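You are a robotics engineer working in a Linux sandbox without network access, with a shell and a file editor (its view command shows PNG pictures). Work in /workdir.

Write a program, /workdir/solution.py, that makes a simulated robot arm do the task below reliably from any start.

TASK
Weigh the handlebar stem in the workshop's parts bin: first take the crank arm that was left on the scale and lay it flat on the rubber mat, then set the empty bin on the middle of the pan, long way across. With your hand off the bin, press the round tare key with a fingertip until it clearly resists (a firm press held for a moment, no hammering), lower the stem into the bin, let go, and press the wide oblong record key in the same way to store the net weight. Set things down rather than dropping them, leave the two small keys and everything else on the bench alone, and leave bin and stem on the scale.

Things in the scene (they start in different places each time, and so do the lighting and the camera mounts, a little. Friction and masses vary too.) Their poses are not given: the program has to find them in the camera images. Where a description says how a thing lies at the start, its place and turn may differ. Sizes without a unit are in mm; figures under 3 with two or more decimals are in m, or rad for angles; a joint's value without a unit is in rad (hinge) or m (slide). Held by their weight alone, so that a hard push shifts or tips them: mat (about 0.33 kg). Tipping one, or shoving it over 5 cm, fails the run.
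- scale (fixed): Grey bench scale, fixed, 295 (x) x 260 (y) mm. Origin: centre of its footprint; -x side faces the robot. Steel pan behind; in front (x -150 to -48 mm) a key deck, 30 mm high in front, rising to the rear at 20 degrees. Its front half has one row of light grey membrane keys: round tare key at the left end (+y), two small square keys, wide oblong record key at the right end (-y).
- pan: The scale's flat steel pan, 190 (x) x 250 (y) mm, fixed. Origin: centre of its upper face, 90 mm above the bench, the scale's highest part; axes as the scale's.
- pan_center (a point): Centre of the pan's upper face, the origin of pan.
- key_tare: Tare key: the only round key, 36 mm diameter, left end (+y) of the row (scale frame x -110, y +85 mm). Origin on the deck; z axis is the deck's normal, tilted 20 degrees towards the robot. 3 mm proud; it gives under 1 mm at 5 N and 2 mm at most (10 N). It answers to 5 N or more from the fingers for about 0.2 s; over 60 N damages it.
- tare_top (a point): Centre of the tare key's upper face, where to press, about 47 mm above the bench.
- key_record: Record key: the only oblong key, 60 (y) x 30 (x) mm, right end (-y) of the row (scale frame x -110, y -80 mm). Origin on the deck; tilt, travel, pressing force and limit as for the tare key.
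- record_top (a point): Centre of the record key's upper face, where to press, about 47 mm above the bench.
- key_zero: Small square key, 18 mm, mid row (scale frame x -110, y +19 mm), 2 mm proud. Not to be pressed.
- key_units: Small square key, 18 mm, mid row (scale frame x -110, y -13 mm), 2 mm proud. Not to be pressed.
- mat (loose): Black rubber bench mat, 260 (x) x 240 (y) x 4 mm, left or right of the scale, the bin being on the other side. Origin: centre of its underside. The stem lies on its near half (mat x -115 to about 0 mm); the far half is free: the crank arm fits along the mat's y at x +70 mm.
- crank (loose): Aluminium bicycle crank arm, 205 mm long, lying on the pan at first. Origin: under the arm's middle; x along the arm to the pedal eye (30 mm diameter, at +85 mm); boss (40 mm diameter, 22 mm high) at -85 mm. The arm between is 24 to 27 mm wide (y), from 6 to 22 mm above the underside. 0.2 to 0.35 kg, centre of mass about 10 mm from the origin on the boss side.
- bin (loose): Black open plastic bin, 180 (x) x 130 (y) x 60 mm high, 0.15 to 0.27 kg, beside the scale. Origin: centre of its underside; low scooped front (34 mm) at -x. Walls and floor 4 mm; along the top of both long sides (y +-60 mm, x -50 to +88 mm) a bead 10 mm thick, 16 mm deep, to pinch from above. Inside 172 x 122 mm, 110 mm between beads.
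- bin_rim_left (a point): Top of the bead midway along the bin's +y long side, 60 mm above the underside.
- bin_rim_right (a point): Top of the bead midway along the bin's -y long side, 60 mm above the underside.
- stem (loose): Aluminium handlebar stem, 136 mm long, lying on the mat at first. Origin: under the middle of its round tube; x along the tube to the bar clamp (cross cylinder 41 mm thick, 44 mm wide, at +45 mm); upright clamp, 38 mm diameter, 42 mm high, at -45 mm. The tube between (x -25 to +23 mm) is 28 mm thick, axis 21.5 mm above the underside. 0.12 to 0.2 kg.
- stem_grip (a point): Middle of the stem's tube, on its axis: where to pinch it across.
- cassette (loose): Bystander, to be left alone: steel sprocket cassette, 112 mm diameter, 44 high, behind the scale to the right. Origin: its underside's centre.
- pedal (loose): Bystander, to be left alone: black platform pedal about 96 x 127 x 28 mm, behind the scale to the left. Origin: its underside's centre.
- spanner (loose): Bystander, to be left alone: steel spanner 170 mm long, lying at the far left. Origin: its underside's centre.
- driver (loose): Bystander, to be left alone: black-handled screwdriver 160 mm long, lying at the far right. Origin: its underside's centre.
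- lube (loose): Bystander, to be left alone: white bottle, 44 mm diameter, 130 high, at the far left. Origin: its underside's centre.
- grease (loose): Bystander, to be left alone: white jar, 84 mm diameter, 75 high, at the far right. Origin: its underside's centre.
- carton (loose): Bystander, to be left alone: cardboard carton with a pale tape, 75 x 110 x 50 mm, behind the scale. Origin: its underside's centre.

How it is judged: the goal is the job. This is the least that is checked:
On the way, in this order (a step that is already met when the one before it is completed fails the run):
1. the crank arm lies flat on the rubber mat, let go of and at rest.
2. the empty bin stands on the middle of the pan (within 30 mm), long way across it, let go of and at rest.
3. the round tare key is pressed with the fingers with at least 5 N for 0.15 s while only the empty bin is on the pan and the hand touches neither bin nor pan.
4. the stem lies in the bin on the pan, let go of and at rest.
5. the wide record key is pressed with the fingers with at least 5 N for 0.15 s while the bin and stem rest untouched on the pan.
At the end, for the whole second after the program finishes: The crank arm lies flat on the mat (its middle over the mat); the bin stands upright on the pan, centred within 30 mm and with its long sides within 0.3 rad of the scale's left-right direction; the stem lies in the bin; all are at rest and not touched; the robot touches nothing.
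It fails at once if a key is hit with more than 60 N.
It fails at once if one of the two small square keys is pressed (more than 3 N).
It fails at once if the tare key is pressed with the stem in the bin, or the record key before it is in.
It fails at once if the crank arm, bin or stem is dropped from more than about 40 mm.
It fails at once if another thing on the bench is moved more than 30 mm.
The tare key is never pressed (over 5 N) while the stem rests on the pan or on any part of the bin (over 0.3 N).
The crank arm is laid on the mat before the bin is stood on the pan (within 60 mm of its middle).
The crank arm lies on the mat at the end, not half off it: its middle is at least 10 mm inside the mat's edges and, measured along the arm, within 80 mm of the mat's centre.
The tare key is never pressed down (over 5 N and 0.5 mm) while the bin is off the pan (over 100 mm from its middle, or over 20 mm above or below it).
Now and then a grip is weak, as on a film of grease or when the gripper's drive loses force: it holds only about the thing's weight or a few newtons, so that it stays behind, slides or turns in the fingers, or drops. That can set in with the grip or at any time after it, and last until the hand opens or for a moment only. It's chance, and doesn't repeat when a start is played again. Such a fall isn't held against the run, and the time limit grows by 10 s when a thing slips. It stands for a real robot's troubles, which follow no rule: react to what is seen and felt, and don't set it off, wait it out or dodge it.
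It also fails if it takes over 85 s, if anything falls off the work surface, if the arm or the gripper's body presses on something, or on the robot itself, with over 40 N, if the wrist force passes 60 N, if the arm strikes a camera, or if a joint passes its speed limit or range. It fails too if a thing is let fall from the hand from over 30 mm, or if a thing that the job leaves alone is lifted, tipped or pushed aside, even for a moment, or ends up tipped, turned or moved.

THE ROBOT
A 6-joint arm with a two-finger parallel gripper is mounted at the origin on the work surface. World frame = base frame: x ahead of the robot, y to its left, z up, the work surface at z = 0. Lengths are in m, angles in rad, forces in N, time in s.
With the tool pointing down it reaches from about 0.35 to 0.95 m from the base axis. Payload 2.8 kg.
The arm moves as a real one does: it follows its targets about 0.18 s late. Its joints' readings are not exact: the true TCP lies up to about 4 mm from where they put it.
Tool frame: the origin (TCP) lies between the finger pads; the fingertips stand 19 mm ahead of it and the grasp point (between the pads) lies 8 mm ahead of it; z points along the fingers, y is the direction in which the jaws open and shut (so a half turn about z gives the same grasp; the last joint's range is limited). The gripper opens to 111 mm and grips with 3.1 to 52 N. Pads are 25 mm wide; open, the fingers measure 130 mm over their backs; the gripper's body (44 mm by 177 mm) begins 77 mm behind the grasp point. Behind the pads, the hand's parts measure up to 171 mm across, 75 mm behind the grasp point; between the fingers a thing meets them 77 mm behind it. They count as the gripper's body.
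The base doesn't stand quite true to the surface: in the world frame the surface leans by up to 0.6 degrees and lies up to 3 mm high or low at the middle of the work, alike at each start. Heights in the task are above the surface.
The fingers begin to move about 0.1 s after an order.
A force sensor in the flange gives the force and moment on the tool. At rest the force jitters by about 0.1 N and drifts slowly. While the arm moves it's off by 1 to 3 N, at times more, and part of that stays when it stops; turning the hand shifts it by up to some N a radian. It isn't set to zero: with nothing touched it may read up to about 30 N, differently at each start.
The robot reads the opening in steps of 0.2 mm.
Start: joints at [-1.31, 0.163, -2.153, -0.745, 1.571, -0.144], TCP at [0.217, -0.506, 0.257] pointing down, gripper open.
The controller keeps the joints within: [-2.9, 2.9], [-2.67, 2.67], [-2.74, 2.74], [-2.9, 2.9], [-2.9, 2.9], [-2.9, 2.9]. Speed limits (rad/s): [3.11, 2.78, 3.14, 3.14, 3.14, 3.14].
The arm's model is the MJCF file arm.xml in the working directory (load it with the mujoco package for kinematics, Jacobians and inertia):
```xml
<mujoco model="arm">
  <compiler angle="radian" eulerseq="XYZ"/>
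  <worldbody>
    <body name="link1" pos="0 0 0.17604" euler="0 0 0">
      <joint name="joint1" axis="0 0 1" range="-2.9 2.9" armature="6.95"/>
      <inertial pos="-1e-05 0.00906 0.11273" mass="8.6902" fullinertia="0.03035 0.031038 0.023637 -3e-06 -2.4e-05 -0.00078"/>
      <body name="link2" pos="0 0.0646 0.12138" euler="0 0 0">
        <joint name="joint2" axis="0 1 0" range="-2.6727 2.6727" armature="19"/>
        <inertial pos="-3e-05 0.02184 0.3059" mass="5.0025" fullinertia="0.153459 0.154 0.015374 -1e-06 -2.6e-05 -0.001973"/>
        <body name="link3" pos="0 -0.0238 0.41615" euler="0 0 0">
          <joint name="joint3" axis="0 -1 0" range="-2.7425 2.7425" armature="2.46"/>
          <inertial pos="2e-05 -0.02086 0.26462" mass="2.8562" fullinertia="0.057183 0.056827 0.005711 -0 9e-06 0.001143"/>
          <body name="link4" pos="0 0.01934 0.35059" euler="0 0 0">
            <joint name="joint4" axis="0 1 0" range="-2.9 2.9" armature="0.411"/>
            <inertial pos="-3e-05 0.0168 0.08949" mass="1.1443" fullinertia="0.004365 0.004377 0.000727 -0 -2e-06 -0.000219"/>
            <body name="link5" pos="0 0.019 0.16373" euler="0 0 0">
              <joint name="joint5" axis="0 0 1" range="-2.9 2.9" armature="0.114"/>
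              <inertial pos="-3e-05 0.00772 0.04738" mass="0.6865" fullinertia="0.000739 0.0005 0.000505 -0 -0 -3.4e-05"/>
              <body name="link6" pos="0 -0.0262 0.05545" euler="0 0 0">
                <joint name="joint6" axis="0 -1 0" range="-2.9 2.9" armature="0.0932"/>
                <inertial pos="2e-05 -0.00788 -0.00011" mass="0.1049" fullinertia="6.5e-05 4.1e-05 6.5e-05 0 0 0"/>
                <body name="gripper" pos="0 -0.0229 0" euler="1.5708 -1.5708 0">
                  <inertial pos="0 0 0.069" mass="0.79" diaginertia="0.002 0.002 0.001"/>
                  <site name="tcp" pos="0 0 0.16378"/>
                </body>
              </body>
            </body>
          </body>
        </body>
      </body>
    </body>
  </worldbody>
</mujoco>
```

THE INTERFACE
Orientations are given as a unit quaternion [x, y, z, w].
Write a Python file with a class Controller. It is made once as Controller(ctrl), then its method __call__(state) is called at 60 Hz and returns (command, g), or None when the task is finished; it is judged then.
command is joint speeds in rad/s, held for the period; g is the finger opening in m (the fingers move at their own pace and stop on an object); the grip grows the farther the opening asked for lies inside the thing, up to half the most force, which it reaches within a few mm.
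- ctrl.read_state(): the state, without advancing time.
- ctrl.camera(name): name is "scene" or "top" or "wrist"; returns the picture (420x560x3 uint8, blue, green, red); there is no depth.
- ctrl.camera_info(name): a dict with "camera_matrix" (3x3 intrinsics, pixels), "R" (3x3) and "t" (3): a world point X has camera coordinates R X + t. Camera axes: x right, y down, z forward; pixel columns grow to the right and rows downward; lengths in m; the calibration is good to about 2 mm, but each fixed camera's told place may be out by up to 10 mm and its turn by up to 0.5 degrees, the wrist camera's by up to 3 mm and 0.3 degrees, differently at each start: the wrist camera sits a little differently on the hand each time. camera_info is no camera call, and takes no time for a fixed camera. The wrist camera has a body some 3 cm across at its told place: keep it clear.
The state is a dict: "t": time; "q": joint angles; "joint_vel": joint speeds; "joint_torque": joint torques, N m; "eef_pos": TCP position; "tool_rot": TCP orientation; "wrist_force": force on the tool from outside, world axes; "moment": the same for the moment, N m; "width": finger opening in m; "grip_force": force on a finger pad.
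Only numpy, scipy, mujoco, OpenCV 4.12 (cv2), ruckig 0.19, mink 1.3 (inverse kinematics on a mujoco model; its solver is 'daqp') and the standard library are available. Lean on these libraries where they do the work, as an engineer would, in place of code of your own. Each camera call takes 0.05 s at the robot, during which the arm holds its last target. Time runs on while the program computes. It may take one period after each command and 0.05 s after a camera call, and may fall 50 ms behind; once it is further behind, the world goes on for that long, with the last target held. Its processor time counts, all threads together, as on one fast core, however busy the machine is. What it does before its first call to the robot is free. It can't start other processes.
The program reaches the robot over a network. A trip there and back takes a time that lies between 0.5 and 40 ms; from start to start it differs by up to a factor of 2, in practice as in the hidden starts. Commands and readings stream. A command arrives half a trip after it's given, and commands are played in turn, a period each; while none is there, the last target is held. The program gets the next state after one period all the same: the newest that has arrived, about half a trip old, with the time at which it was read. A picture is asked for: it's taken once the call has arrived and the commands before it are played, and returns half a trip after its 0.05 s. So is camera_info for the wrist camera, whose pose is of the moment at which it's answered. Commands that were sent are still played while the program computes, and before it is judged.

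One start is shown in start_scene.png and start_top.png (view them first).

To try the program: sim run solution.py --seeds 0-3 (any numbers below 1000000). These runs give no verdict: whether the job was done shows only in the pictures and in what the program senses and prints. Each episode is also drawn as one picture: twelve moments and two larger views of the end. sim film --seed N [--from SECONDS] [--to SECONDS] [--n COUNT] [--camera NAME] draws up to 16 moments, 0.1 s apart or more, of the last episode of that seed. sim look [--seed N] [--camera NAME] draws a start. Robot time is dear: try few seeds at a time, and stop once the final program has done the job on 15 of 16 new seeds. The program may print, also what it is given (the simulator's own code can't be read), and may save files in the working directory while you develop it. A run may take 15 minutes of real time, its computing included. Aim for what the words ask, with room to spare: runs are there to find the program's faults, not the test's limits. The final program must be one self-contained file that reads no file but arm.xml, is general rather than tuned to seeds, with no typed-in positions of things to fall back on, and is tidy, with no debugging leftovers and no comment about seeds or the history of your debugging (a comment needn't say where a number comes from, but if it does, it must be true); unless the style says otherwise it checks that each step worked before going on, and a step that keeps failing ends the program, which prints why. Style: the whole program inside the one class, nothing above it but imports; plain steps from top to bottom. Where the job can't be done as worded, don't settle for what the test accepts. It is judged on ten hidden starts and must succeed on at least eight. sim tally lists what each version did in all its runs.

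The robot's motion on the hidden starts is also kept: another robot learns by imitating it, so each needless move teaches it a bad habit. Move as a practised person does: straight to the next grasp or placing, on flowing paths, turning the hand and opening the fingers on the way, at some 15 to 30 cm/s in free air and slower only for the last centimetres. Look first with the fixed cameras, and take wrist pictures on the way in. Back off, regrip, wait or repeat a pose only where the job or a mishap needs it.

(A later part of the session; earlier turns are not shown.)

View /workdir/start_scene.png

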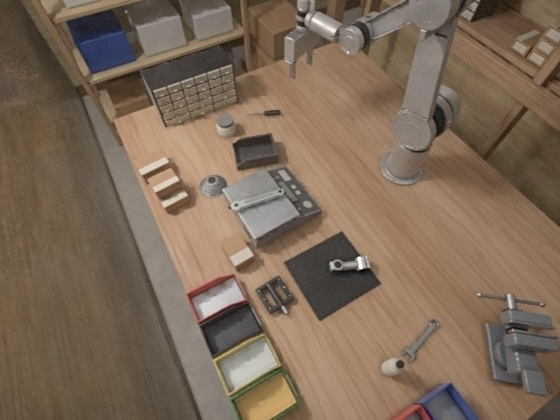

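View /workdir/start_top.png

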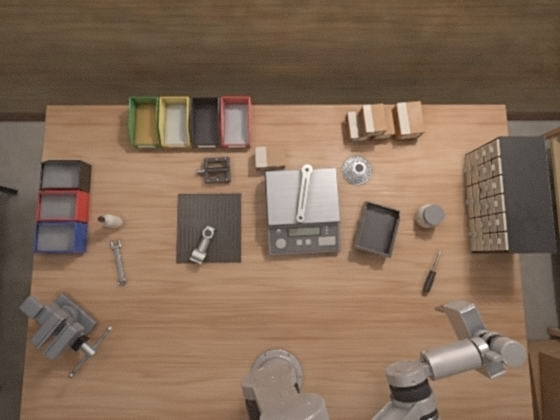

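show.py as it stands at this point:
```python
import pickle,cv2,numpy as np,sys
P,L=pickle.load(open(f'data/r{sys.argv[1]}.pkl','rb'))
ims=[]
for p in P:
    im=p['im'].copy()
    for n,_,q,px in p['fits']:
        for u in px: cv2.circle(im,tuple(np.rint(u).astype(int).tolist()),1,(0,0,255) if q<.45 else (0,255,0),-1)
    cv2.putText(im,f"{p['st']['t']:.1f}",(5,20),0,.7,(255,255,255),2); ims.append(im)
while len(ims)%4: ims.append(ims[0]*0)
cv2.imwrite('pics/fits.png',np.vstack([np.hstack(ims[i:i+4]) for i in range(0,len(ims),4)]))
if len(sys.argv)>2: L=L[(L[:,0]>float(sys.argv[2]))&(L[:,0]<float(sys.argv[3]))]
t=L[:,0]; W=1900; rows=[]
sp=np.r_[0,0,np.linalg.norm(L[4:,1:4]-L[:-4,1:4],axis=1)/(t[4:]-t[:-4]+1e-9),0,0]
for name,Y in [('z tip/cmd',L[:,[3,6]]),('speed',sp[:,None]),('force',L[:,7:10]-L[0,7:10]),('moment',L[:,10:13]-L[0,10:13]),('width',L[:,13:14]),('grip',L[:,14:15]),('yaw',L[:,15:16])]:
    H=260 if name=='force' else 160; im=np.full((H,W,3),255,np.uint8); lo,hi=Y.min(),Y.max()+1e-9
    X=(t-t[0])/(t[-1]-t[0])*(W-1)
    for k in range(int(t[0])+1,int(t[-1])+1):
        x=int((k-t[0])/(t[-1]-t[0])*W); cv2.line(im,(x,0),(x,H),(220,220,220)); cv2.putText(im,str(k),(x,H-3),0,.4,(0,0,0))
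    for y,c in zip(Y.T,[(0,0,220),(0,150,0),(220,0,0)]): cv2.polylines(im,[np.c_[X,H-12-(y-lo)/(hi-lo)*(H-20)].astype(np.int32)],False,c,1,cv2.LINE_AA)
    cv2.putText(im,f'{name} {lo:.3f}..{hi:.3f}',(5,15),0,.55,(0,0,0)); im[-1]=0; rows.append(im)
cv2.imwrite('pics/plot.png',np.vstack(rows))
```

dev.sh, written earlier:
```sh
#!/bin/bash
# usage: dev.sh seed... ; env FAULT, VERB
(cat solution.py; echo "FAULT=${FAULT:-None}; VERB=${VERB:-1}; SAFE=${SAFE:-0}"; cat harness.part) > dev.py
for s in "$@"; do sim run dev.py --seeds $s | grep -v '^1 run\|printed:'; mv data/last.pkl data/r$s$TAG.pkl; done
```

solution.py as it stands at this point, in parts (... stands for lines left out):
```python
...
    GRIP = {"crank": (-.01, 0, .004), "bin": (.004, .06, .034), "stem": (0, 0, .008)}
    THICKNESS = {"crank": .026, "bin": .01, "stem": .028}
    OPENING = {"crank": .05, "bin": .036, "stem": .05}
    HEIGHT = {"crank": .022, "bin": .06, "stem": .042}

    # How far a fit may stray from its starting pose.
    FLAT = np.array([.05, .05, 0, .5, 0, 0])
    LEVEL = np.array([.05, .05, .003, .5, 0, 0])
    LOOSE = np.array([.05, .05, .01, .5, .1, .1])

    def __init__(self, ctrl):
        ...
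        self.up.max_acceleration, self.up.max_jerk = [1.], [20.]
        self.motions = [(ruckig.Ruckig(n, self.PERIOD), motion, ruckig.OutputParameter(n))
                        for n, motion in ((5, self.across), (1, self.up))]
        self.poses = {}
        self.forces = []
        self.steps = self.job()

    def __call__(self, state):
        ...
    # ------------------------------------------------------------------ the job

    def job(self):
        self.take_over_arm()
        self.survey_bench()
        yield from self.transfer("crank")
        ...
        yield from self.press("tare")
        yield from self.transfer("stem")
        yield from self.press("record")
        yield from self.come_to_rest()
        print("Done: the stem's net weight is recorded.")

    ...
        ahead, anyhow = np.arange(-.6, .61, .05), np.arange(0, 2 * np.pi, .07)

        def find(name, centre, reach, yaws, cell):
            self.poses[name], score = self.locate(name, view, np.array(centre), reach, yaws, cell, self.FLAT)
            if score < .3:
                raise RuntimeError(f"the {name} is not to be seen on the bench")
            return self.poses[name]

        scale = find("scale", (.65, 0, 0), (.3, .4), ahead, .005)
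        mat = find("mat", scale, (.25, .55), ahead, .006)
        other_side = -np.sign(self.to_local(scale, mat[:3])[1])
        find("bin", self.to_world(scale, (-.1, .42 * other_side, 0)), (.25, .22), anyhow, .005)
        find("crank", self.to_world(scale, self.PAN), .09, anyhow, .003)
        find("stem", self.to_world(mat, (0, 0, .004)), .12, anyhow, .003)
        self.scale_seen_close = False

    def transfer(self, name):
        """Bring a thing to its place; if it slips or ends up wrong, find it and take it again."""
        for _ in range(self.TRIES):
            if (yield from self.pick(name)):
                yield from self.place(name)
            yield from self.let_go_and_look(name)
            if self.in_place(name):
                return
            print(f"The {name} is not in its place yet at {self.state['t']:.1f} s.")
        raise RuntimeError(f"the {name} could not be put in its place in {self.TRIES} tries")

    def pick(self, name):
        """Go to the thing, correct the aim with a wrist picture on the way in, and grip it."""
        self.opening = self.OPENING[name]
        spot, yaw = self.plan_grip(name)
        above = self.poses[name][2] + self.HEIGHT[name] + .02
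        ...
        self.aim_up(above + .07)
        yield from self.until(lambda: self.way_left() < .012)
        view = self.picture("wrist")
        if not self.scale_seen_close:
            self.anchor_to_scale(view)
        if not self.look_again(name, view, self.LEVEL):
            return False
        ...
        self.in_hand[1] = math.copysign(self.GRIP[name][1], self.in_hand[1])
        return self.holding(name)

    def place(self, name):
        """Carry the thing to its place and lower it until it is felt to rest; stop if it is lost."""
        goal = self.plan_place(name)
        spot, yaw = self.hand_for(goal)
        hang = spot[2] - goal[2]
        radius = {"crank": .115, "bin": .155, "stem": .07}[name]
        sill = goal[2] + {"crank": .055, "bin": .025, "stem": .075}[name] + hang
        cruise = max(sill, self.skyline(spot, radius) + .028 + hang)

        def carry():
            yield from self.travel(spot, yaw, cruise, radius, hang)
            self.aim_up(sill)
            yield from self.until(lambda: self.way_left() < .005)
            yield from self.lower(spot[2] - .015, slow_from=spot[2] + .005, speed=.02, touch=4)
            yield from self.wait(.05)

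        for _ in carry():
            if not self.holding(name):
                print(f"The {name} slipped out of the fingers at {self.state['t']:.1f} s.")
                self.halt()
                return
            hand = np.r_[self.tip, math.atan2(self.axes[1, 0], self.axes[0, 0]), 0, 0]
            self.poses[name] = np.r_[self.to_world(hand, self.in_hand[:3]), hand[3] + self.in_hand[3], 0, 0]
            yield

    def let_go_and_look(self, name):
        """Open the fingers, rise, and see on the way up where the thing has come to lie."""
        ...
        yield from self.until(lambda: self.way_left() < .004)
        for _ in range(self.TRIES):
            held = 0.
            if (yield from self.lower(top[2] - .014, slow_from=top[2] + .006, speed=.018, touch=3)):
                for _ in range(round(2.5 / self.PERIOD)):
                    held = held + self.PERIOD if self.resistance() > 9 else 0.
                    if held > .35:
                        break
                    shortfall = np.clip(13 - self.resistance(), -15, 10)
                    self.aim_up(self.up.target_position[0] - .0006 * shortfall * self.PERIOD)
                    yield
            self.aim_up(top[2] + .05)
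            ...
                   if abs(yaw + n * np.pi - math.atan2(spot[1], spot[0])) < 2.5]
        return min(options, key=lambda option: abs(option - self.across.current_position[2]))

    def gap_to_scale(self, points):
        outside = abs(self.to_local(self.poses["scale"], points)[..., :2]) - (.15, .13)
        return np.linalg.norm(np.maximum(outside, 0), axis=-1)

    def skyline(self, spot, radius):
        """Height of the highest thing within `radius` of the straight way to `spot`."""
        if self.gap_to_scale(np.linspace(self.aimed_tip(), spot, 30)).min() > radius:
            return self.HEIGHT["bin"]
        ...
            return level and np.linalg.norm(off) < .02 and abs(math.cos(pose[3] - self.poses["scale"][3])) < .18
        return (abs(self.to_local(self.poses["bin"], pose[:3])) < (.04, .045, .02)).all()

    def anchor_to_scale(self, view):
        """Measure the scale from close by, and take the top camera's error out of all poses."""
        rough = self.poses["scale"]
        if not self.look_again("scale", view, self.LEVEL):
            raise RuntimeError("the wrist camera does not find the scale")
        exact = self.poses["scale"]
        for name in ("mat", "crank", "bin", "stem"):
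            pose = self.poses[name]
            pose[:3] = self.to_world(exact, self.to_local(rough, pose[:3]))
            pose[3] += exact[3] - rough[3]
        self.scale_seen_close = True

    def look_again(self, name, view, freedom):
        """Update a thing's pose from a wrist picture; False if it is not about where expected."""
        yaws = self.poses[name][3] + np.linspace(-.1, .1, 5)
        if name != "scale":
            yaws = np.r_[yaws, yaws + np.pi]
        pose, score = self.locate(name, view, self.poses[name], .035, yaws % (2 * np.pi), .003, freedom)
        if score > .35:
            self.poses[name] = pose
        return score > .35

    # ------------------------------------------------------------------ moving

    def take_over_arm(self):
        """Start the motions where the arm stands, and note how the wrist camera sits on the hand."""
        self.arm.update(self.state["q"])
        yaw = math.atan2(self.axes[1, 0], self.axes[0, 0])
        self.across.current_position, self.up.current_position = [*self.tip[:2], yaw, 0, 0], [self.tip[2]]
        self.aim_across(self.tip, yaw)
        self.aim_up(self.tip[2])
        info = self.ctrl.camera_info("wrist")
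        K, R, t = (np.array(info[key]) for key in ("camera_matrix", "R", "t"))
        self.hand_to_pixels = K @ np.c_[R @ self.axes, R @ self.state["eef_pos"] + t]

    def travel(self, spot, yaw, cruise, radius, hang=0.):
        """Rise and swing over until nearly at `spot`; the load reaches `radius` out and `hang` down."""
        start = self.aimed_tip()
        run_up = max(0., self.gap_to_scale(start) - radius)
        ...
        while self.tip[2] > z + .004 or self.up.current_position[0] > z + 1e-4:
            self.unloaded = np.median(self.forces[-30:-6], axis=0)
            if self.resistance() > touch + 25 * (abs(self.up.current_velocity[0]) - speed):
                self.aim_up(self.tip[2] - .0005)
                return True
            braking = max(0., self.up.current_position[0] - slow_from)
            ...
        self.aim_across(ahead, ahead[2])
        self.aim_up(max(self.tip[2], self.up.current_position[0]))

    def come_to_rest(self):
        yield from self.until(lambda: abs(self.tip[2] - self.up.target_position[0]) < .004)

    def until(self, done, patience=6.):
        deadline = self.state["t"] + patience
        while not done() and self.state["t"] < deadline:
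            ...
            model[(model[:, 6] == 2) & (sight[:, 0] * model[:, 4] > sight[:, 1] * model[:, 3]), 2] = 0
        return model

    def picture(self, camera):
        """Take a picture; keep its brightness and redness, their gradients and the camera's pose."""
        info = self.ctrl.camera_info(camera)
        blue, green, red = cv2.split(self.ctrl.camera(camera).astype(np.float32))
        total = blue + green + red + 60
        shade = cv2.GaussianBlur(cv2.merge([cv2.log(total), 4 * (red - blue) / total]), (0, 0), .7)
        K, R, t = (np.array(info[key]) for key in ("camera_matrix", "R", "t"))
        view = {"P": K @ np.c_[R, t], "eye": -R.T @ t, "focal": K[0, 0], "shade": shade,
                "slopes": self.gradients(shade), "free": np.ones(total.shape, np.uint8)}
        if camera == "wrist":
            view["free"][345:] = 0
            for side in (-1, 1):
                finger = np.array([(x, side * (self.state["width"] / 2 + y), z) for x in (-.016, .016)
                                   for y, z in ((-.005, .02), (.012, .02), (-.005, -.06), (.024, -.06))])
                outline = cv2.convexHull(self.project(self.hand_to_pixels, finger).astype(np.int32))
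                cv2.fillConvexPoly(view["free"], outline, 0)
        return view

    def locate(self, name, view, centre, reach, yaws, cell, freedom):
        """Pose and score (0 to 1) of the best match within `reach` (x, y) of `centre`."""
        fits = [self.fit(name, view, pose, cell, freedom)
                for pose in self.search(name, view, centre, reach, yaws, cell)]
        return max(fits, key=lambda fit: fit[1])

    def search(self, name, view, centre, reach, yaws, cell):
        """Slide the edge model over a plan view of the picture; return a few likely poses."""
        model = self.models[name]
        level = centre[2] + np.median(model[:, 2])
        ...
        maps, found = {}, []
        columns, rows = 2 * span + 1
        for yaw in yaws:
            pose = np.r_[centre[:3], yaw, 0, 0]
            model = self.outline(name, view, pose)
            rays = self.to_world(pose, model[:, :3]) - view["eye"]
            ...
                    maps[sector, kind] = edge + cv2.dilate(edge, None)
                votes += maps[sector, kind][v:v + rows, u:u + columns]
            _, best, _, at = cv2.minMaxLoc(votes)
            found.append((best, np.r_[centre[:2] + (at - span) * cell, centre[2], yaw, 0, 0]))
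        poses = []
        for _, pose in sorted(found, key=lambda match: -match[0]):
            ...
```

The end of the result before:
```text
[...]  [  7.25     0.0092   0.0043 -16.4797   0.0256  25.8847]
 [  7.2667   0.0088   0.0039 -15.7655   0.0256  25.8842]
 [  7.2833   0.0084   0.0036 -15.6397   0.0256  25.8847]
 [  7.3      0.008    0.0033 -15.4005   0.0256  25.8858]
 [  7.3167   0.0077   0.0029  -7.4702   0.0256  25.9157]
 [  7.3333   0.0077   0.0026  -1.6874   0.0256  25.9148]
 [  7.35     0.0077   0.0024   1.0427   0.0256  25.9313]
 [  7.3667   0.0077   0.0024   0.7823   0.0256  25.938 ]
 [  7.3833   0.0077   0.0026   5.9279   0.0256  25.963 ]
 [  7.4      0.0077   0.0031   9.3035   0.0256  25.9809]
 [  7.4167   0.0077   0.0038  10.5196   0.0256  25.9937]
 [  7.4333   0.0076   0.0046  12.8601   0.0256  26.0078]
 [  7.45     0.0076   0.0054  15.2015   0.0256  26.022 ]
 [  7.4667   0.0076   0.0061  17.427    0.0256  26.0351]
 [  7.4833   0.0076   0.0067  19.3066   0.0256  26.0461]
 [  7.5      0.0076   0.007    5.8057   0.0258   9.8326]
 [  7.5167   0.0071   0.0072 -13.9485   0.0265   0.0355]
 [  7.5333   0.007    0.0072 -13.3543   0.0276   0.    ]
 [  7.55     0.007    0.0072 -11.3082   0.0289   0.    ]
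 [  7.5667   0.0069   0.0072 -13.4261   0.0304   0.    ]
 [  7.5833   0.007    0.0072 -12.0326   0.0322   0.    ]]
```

```bash
cd /workdir; cat > ed.py <<'E'
import re
s=open('solution.py').read()
def rep(a,b):
    global s
    assert s.count(a)==1,(s.count(a),a); s=s.replace(a,b)
def fn(name,new):
    global s
    m=re.search(r'    def %s\(.*?\n(?=\n    (def |@|# ---))'%name,s,re.S); assert m,name
    s=s[:m.start()]+new.strip('\n')+'\n'+s[m.end():] if new else s[:m.start()]+s[m.end()+1:]
def save(): open('solution.py','w').write(s)
E
python - <<'E'
from ed import *
fn('picture','''
    def picture(self, camera):
        """Take a picture; keep its brightness and redness, their gradients and the camera's pose."""
        before = self.ctrl.read_state()
        image = self.ctrl.camera(camera)
        after = self.ctrl.read_state()
        free = np.ones(image.shape[:2], np.uint8)
        matrix = self.cameras[camera]
        if camera == "wrist":
            free[345:] = 0  # the hand's body
            for side in (-1, 1):
                finger = np.array([(x, side * (before["width"] / 2 + y), z) for x in (-.016, .016)
                                   for y, z in ((-.005, .02), (.012, .02), (-.005, -.06), (.024, -.06))])
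                cv2.fillConvexPoly(free, cv2.convexHull(self.project(matrix, finger).astype(np.int32)), 0)
            # The hand is moving, and the picture dates from the start of the call's 0.05 s.
            share = 1 - .05 / max(after["t"] - before["t"], .05)
            turn = Rotation.from_quat([before["tool_rot"], after["tool_rot"]]).mean([1 - share, share]).as_matrix()
            tcp = (1 - share) * before["eef_pos"] + share * after["eef_pos"]
            matrix = matrix @ np.vstack([np.c_[turn.T, -turn.T @ tcp], (0, 0, 0, 1)])
        blue, green, red = cv2.split(image.astype(np.float32))
        total = blue + green + red + 60
        shade = cv2.GaussianBlur(cv2.merge([cv2.log(total), 4 * (red - blue) / total]), (0, 0), .7)
        return {"P": matrix, "eye": -np.linalg.solve(matrix[:, :3], matrix[:, 3]),
                "focal": math.sqrt(np.linalg.det(matrix[:, :3])),
                "shade": shade, "slopes": self.gradients(shade), "free": free}
''')
fn('take_over_arm','''
    def take_over_arm(self):
        """Start the motions where the arm stands, and read the cameras' calibration."""
        self.arm.update(self.state["q"])
        yaw = math.atan2(self.axes[1, 0], self.axes[0, 0])
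        self.across.current_position, self.up.current_position = [*self.tip[:2], yaw, 0, 0], [self.tip[2]]
        self.aim_across(self.tip, yaw)
        self.aim_up(self.tip[2])
        for camera in ("top", "scene", "wrist"):
            info = self.ctrl.camera_info(camera)
            self.cameras[camera] = info["camera_matrix"] @ np.c_[info["R"], info["t"]]
        self.cameras["wrist"] @= np.vstack([np.c_[self.axes, self.state["eef_pos"]], (0, 0, 0, 1)])
''')
rep("        self.poses = {}\n","        self.cameras = {}  # projection matrices: from the world, but the wrist camera's from the tool frame\n        self.poses = {}\n")
rep("        self.scale_seen_close = False\n",'''        from_side, _ = self.locate("scale", self.picture("scene"), scale, .05, [scale[3]], .004, self.FLAT)
        self.unanchored = {"top": scale, "scene": from_side}
''')
rep("if not self.scale_seen_close:","if self.unanchored:")
fn('anchor_to_scale','''
    def anchor_to_scale(self, view):
        """Measure the scale from close by, and take the fixed cameras' errors out of them and of all poses."""
        if not self.look_again("scale", view, self.LEVEL):
            raise RuntimeError("the wrist camera does not find the scale")
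        rough, exact = self.unanchored["top"], self.poses["scale"]
        for name in ("mat", "crank", "bin", "stem"):
            pose = self.poses[name]
            pose[:3] = self.to_world(exact, self.to_local(rough, pose[:3]))
            pose[3] += exact[3] - rough[3]
        while self.unanchored:
            camera, rough = self.unanchored.popitem()
            origin, *ends = self.to_world(rough, self.to_local(exact, np.eye(4, 3, -1)))
            self.cameras[camera] @= np.vstack([np.c_[(ends - origin).T, origin], (0, 0, 0, 1)])
''')
fn('travel','''
    def travel(self, spot, yaw, lowest, radius, hang=0.):
        """Rise and swing over until nearly at `spot`; the load reaches `radius` out and `hang` down."""
        way = np.linspace(self.aimed_tip(), spot, 40)
        heights = self.skyline(way, radius) + hang
        cruise = max(lowest, heights.max() + .026)
        lift_off = (heights + .008 - .7 * np.linalg.norm(way[:, :2] - way[0, :2], axis=1)).max()
        self.aim_up(cruise)
        yield from self.until(lambda: self.up.current_position[0] > lift_off)
        self.aim_across(spot, yaw)
        yield from self.until(lambda: self.way_left() < .04)
''')
fn('gap_to_scale','')
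fn('skyline','''
    def skyline(self, points, radius):
        """Height of the highest thing within `radius` of each point."""
        heights = np.full(len(points), .046)
        scale, tub = self.poses["scale"], self.poses["bin"]
        blocks = [(scale, -.1, (.05, .13), .06), (scale, self.PAN[0], (.1, .13), self.PAN[2])]
        if self.held != "bin":
            blocks.append((tub, 0, (.09, .065), self.HEIGHT["bin"]))
        for pose, x, half, height in blocks:
            outside = np.maximum(abs(self.to_local(pose, points)[:, :2] - (x, 0)) - half, 0)
            heights = np.maximum(heights, (pose[2] + height) * (np.linalg.norm(outside, axis=1) < radius))
        return heights
''')
rep("        self.forces = []\n","        self.held = None\n        self.forces = []\n")
fn('transfer','''
    def transfer(self, name):
        """Bring a thing to its place; if it slips or ends up wrong, find it and take it again."""
        for attempt in range(self.TRIES):
            placed = (yield from self.pick(name, disturbed=attempt > 0)) and (yield from self.place(name))
            yield from self.let_go(name)
            camera = "scene" if name == "bin" else "wrist"  # from just above, the bin overfills the wrist picture
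            if not (placed and self.look_again(name, self.picture(camera), self.LEVEL) and self.in_place(name)):
                yield from self.look_around(name)
            if self.in_place(name):
                return
            print(f"The {name} is not in its place yet at {self.state['t']:.1f} s.")
        raise RuntimeError(f"the {name} could not be put in its place in {self.TRIES} tries")
''')
fn('pick','''
    def pick(self, name, disturbed):
        """Go to the thing, correct the aim with a wrist picture on the way in, and grip it."""
        self.opening = self.OPENING[name]
        spot, yaw = self.plan_grip(name)
        above = self.poses[name][2] + self.HEIGHT[name] + .02
        yield from self.travel(spot, yaw, max(above + .07, self.up.target_position[0]), radius=.04)
        self.aim_up(above)
        yield from self.until(lambda: self.way_left() < .005 and self.tip[2] < above + .11)
        view = self.picture("wrist")
        if self.unanchored:
            self.anchor_to_scale(view)
        if not self.look_again(name, view, self.LOOSE if disturbed else self.LEVEL) and not disturbed:
            return False
        spot, yaw = self.plan_grip(name)
        self.aim_across(spot, yaw)
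        yield from self.until(lambda: self.way_left() < .003)
        if (yield from self.lower(spot[2], slow_from=spot[2] + .008, speed=.016 if disturbed else .035, touch=6)):
            self.aim_up(self.tip[2] + .003)
            yield from self.wait(.2)
        self.opening = 0.
        yield from self.until(lambda: self.state["grip_force"] > 15, patience=.6)
        hand = self.hand_pose()
        self.in_hand = np.r_[self.to_local(hand, self.poses[name][:3]), self.poses[name][3] - hand[3]]
        self.in_hand[1] = math.copysign(self.GRIP[name][1], self.in_hand[1])
        self.held = name
        return self.holding()
''')
fn('place','''
    def place(self, name):
        """Carry the thing to its place and lower it until it is felt to rest; False if it is lost on the way."""
        goal = self.plan_place(name)
        yaw = goal[3] - self.in_hand[3]
        spot = self.to_world(np.r_[goal[:3], yaw, 0, 0], -self.in_hand[:3])
        above = spot[2] + self.HEADROOM[name]

        def carry():
            yield from self.travel(spot, yaw, above, self.RADIUS[name], hang=-self.in_hand[2])
            self.aim_up(above)
            yield from self.until(lambda: self.way_left() < .008)
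            yield from self.lower(spot[2] - .015, slow_from=spot[2] + .004, speed=.012, touch=3.5)

        for _ in carry():
            if not self.holding():
                print(f"The {name} slipped out of the fingers at {self.state['t']:.1f} s.")
                self.halt()
                return False
            hand = self.hand_pose()
            self.poses[name] = np.r_[self.to_world(hand, self.in_hand[:3]), hand[3] + self.in_hand[3], 0, 0]
            yield
        return True
''')
fn('let_go_and_look','''
    def let_go(self, name):
        """Open the fingers and rise clear of the thing."""
        self.opening, self.held = self.OPENING[name], None
        yield from self.until(lambda: self.state["width"] > self.THICKNESS[name] + .005)
        clear = self.poses[name][2] + self.HEIGHT[name] + (.012 if name == "bin" else .05)
        self.aim_up(max(clear + .02, .15))
        yield from self.until(lambda: self.up.current_position[0] > clear)

    def look_around(self, name):
        """From higher up, search for a thing that may have fallen onto the bench, the scale or the bin."""
        last = self.poses[name]
        self.opening = .1
        self.aim_up(.25)
        yield from self.until(lambda: self.up.current_position[0] > .18)
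        self.aim_across(last, self.across.target_position[2])
        yield from self.come_to_rest()
        anyhow, best, least = np.arange(0, 2 * np.pi, .08), (last, 0.), .45
        for camera, reach in (("wrist", .15), ("scene", .35), ("top", .35)):
            view = self.picture(camera)
            for z, pitch in ((.002, 0), (.092, 0), (.05, .45), (.05, -.45)):
                start = np.r_[last[:2], z, 0, pitch, 0]
                freedom = self.LOOSE if camera == "wrist" else self.FLAT
                best = max(best, self.locate(name, view, start, reach, anyhow, .003, freedom), key=lambda fit: fit[1])
            if best[1] > least:
                self.poses[name] = best[0]
                return
        raise RuntimeError(f"the {name} is lost from sight, or lies so that it cannot be taken")
''')
fn('hand_for','''
    def hand_pose(self):
        return np.r_[self.tip, math.atan2(self.axes[1, 0], self.axes[0, 0]), 0, 0]
''')
rep("yaw = math.atan2(self.axes[1, 0], self.axes[0, 0])","yaw = self.hand_pose()[3]")
fn('holding','''
    def holding(self):
        return self.state["width"] > .3 * self.THICKNESS[self.held]
''')
rep('''"stem": .042}
''','''"stem": .042}
    # When carried: its reach from the fingers, and the height over its place from which it goes straight down.
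    RADIUS = {"crank": .115, "bin": .155, "stem": .07}
    HEADROOM = {"crank": .055, "bin": .025, "stem": .075}
''')
fn('come_to_rest','''
    def come_to_rest(self):
        yield from self.until(lambda: abs(self.tip[2] - self.up.target_position[0]) + self.way_left() < .005)
''')
rep("self.aim_up(self.tip[2] - .0005)","self.aim_up(self.up.current_position[0])")
rep("speed=.018, touch=3","speed=.015, touch=3"); rep(".0006 * shortfall",".0003 * shortfall")
rep("pose = np.r_[centre[:3], yaw, 0, 0]","pose = np.r_[centre[:3], yaw, centre[4:]]")
rep("centre[2], yaw, 0, 0]))","pose[2:]]))")
rep("np.array(centre), reach","np.r_[centre, 0, 0, 0], reach"); rep('find("mat", scale,','find("mat", scale[:3],')
rep("LOOSE = np.array([.05, .05, .01, .5, .1, .1])","LOOSE = np.array([.05, .05, .01, .5, .1, .05])")
rep('''        if score > .35:
            self.poses[name] = pose
        return score > .35''','''        if score > .45:
            self.poses[name] = pose
        return score > .45''')
save()
E
sed -i 's/info=s.last,/info=None,/; s/v\[.i.\]=len(s.ctrl.pics)-1;/v["i"]=len(s.ctrl.pics)-1; s.ctrl.pics[-1]["view"]={k:v[k] for k in ("P","eye","focal","free")};/' harness.part
./dev.sh 0 1; python show.py 0
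```

View /workdir/pics/plot.png

View /workdir/pics/fits.png

```text
seed 0: ran (36.6 s, 0.45 s of it while the program computed)
  peaks (forces smoothed over 0.04 s; joint_speed as a share of its limit): {'wrist_N': 35.41, 'joint_speed': 0.81}
      0.00 top scale [0.5346 0.0414 0.     0.0816 0.     0.    ] 0.82 d=[-115.4   41.4    0. ]
      0.00 top mat [ 0.4693  0.3565 -0.     -0.104   0.     -0.    ] 0.89 d=[-65.2 315.1  -0. ]
      0.00 top bin [ 0.4886 -0.3697  0.      3.3193  0.      0.    ] 0.68 d=[19.4 15.7 -0. ]
      0.00 top crank [ 0.5682  0.0518  0.09    3.5813  0.     -0.    ] 0.82 d=[-13.7   6.6   0. ]
      0.00 top stem [ 0.4314  0.4166  0.004   2.8274 -0.     -0.    ] 0.66 d=[-37.9  60.1   0. ]
      0.00 scene scale [ 0.5278  0.042   0.      0.0848  0.     -0.    ] 0.81 d=[-6.8  0.7  0. ]
      3.01 wrist scale [ 0.5312  0.0386  0.0011  0.0942  0.     -0.    ] 0.80 d=[-3.3 -2.8  1.1]
      3.01 wrist crank [ 0.5638  0.0487  0.0909  3.5998 -0.     -0.    ] 0.83 d=[-0.9 -0.7 -0.3]
      4.22 lower -> False tip-z 3.6 w 0.0499
      7.64 lower -> True tip-z 11.8 w 0.0256
      8.31 wrist crank [ 0.46    0.3119  0.0073  3.0506 -0.      0.    ] 0.80 d=[ 1.  -1.4  5.4]
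      10.94 wrist bin [ 0.4888 -0.374  -0.0003  3.3271  0.      0.    ] 0.72 d=[-1.6 -1.  -1.4]
      12.03 lower -> False tip-z 3.5 w 0.0359
      15.71 lower -> True tip-z 11.4 w 0.0096
      16.24 scene bin [ 0.583   0.0494  0.0877  1.5848 -0.      0.    ] 0.36 d=[3.6 6.4 0.1]
      16.99 wrist bin [ 0.5965  0.0682  0.0063  0.0928  0.0334 -0.0048] 0.44 d=[17.1 25.2  4.3]
      16.99 wrist bin [ 0.5827  0.0414  0.0901  4.806  -0.0252 -0.0051] 0.75 d=[ 3.3 -1.6 -1.9]
      16.99 wrist bin [0.5905 0.0489 0.0551 4.804  0.4183 0.0007] 0.44 d=[11.2  5.9  5.1]
      16.99 wrist bin [ 0.5939  0.0655  0.0452  3.2214 -0.3875  0.0395] 0.35 d=[14.5 22.5 -4.8]
      19.01 lower -> True tip-z 14.5 w 0.0004
      21.06 wrist stem [ 0.435   0.4162 -0.0016  2.8505 -0.     -0.    ] 0.64 d=[11.6  3.7 -6.7]
      22.28 lower -> False tip-z 3.7 w 0.0499
      26.40 lower -> True tip-z 12.4 w 0.0276
      27.13 wrist stem [ 0.5871  0.0419  0.0921  1.6708 -0.     -0.    ] 0.56 d=[ 3.8  0.5 -0.4]
      28.73 lower -> True tip-z 17.3 w 0.0004
    Done: the stem's net weight is recorded.
seed 0 drawn, picture: /workdir/pics/film_29_0.png
seed 1: ran (34.99 s, 0.46 s of it while the program computed)
  peaks (forces smoothed over 0.04 s; joint_speed as a share of its limit): {'wrist_N': 26.23, 'joint_speed': 0.74}
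      0.00 top scale [ 0.6113  0.1223 -0.     -0.0358 -0.     -0.    ] 0.81 d=[-38.7 122.3  -0. ]
      0.00 top mat [ 0.5661 -0.2492 -0.      0.0912  0.      0.    ] 0.76 d=[ -45.1 -371.6   -0. ]
      0.00 top bin [ 0.419   0.4098 -0.      3.0602 -0.     -0.    ] 0.42 d=[-107.4 -135.9   -0. ]
      0.00 top crank [ 0.6686  0.1136  0.09    2.7394 -0.      0.    ] 0.67 d=[ 9.9 -7.1 -0. ]
      0.00 top stem [ 0.5388 -0.2458  0.004   0.6131  0.     -0.    ] 0.71 d=[-27.4   3.4   0. ]
      0.00 scene scale [ 0.6282  0.1157 -0.     -0.0404 -0.      0.    ] 0.81 d=[16.9 -6.6 -0. ]
      3.37 wrist scale [ 0.618   0.111   0.001   6.2476  0.     -0.    ] 0.68 d=[  6.7 -11.3   1. ]
      3.37 wrist crank [ 0.6744  0.1037  0.0864  2.7341 -0.      0.    ] 0.57 d=[-0.9  1.5 -4.7]
      4.58 lower -> False tip-z 3.7 w 0.0499
      8.28 lower -> True tip-z 13.1 w 0.0256
      8.94 wrist crank [ 0.6714 -0.2589  0.0095  1.6722  0.      0.    ] 0.72 d=[13.1 -0.2  6.4]
      11.67 wrist bin [ 0.4452  0.3912 -0.0045  3.0796 -0.      0.    ] 0.36 d=[19.6 -7.3 -5.5]
      13.04 wrist bin [ 0.4255  0.4018 -0.0038  3.072  -0.0067  0.0061] 0.76 d=[-0.1  3.3 -5.8]
      13.04 wrist bin [ 0.4572  0.4133  0.0975 -0.0425 -0.1421 -0.037 ] 0.36 d=[31.6 14.8  5.5]
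      13.04 wrist bin [ 0.4451  0.393   0.0411  2.9847  0.3831 -0.0654] 0.33 d=[19.5 -5.4 -8.9]
      13.04 wrist bin [ 0.434   0.4057  0.0518  6.2038 -0.4968  0.0075] 0.33 d=[8.4 7.3 1.8]
    The bin is not in its place yet at 13.0 s.
      14.25 wrist bin [ 0.4255  0.402  -0.0047  3.0725  0.0123  0.0001] 0.78 d=[ 0.   0.3 -0.9]
      15.54 lower -> False tip-z 3.8 w 0.0359
      19.06 lower -> True tip-z 12.8 w 0.0096
      19.59 scene bin [ 0.6677  0.1067  0.0889  1.5344 -0.      0.    ] 0.45 d=[ 1.1 -2.7 -0.1]
      21.88 lower -> True tip-z 10.8 w 0.0004
      24.60 wrist stem [ 0.5592 -0.2581  0.0094  0.6258  0.     -0.    ] 0.80 d=[13.6 -1.   4.3]
      25.77 lower -> False tip-z 3.9 w 0.0499
      29.38 lower -> True tip-z 17.5 w 0.0276
      30.11 wrist stem [ 0.6702  0.1066  0.0977  1.5386 -0.      0.    ] 0.66 d=[ 1.5 -0.1 -0.1]
      32.63 lower -> True tip-z 11.9 w 0.0004
    Done: the stem's net weight is recorded.
seed 1 drawn, picture: /workdir/pics/film_30_1.png
```

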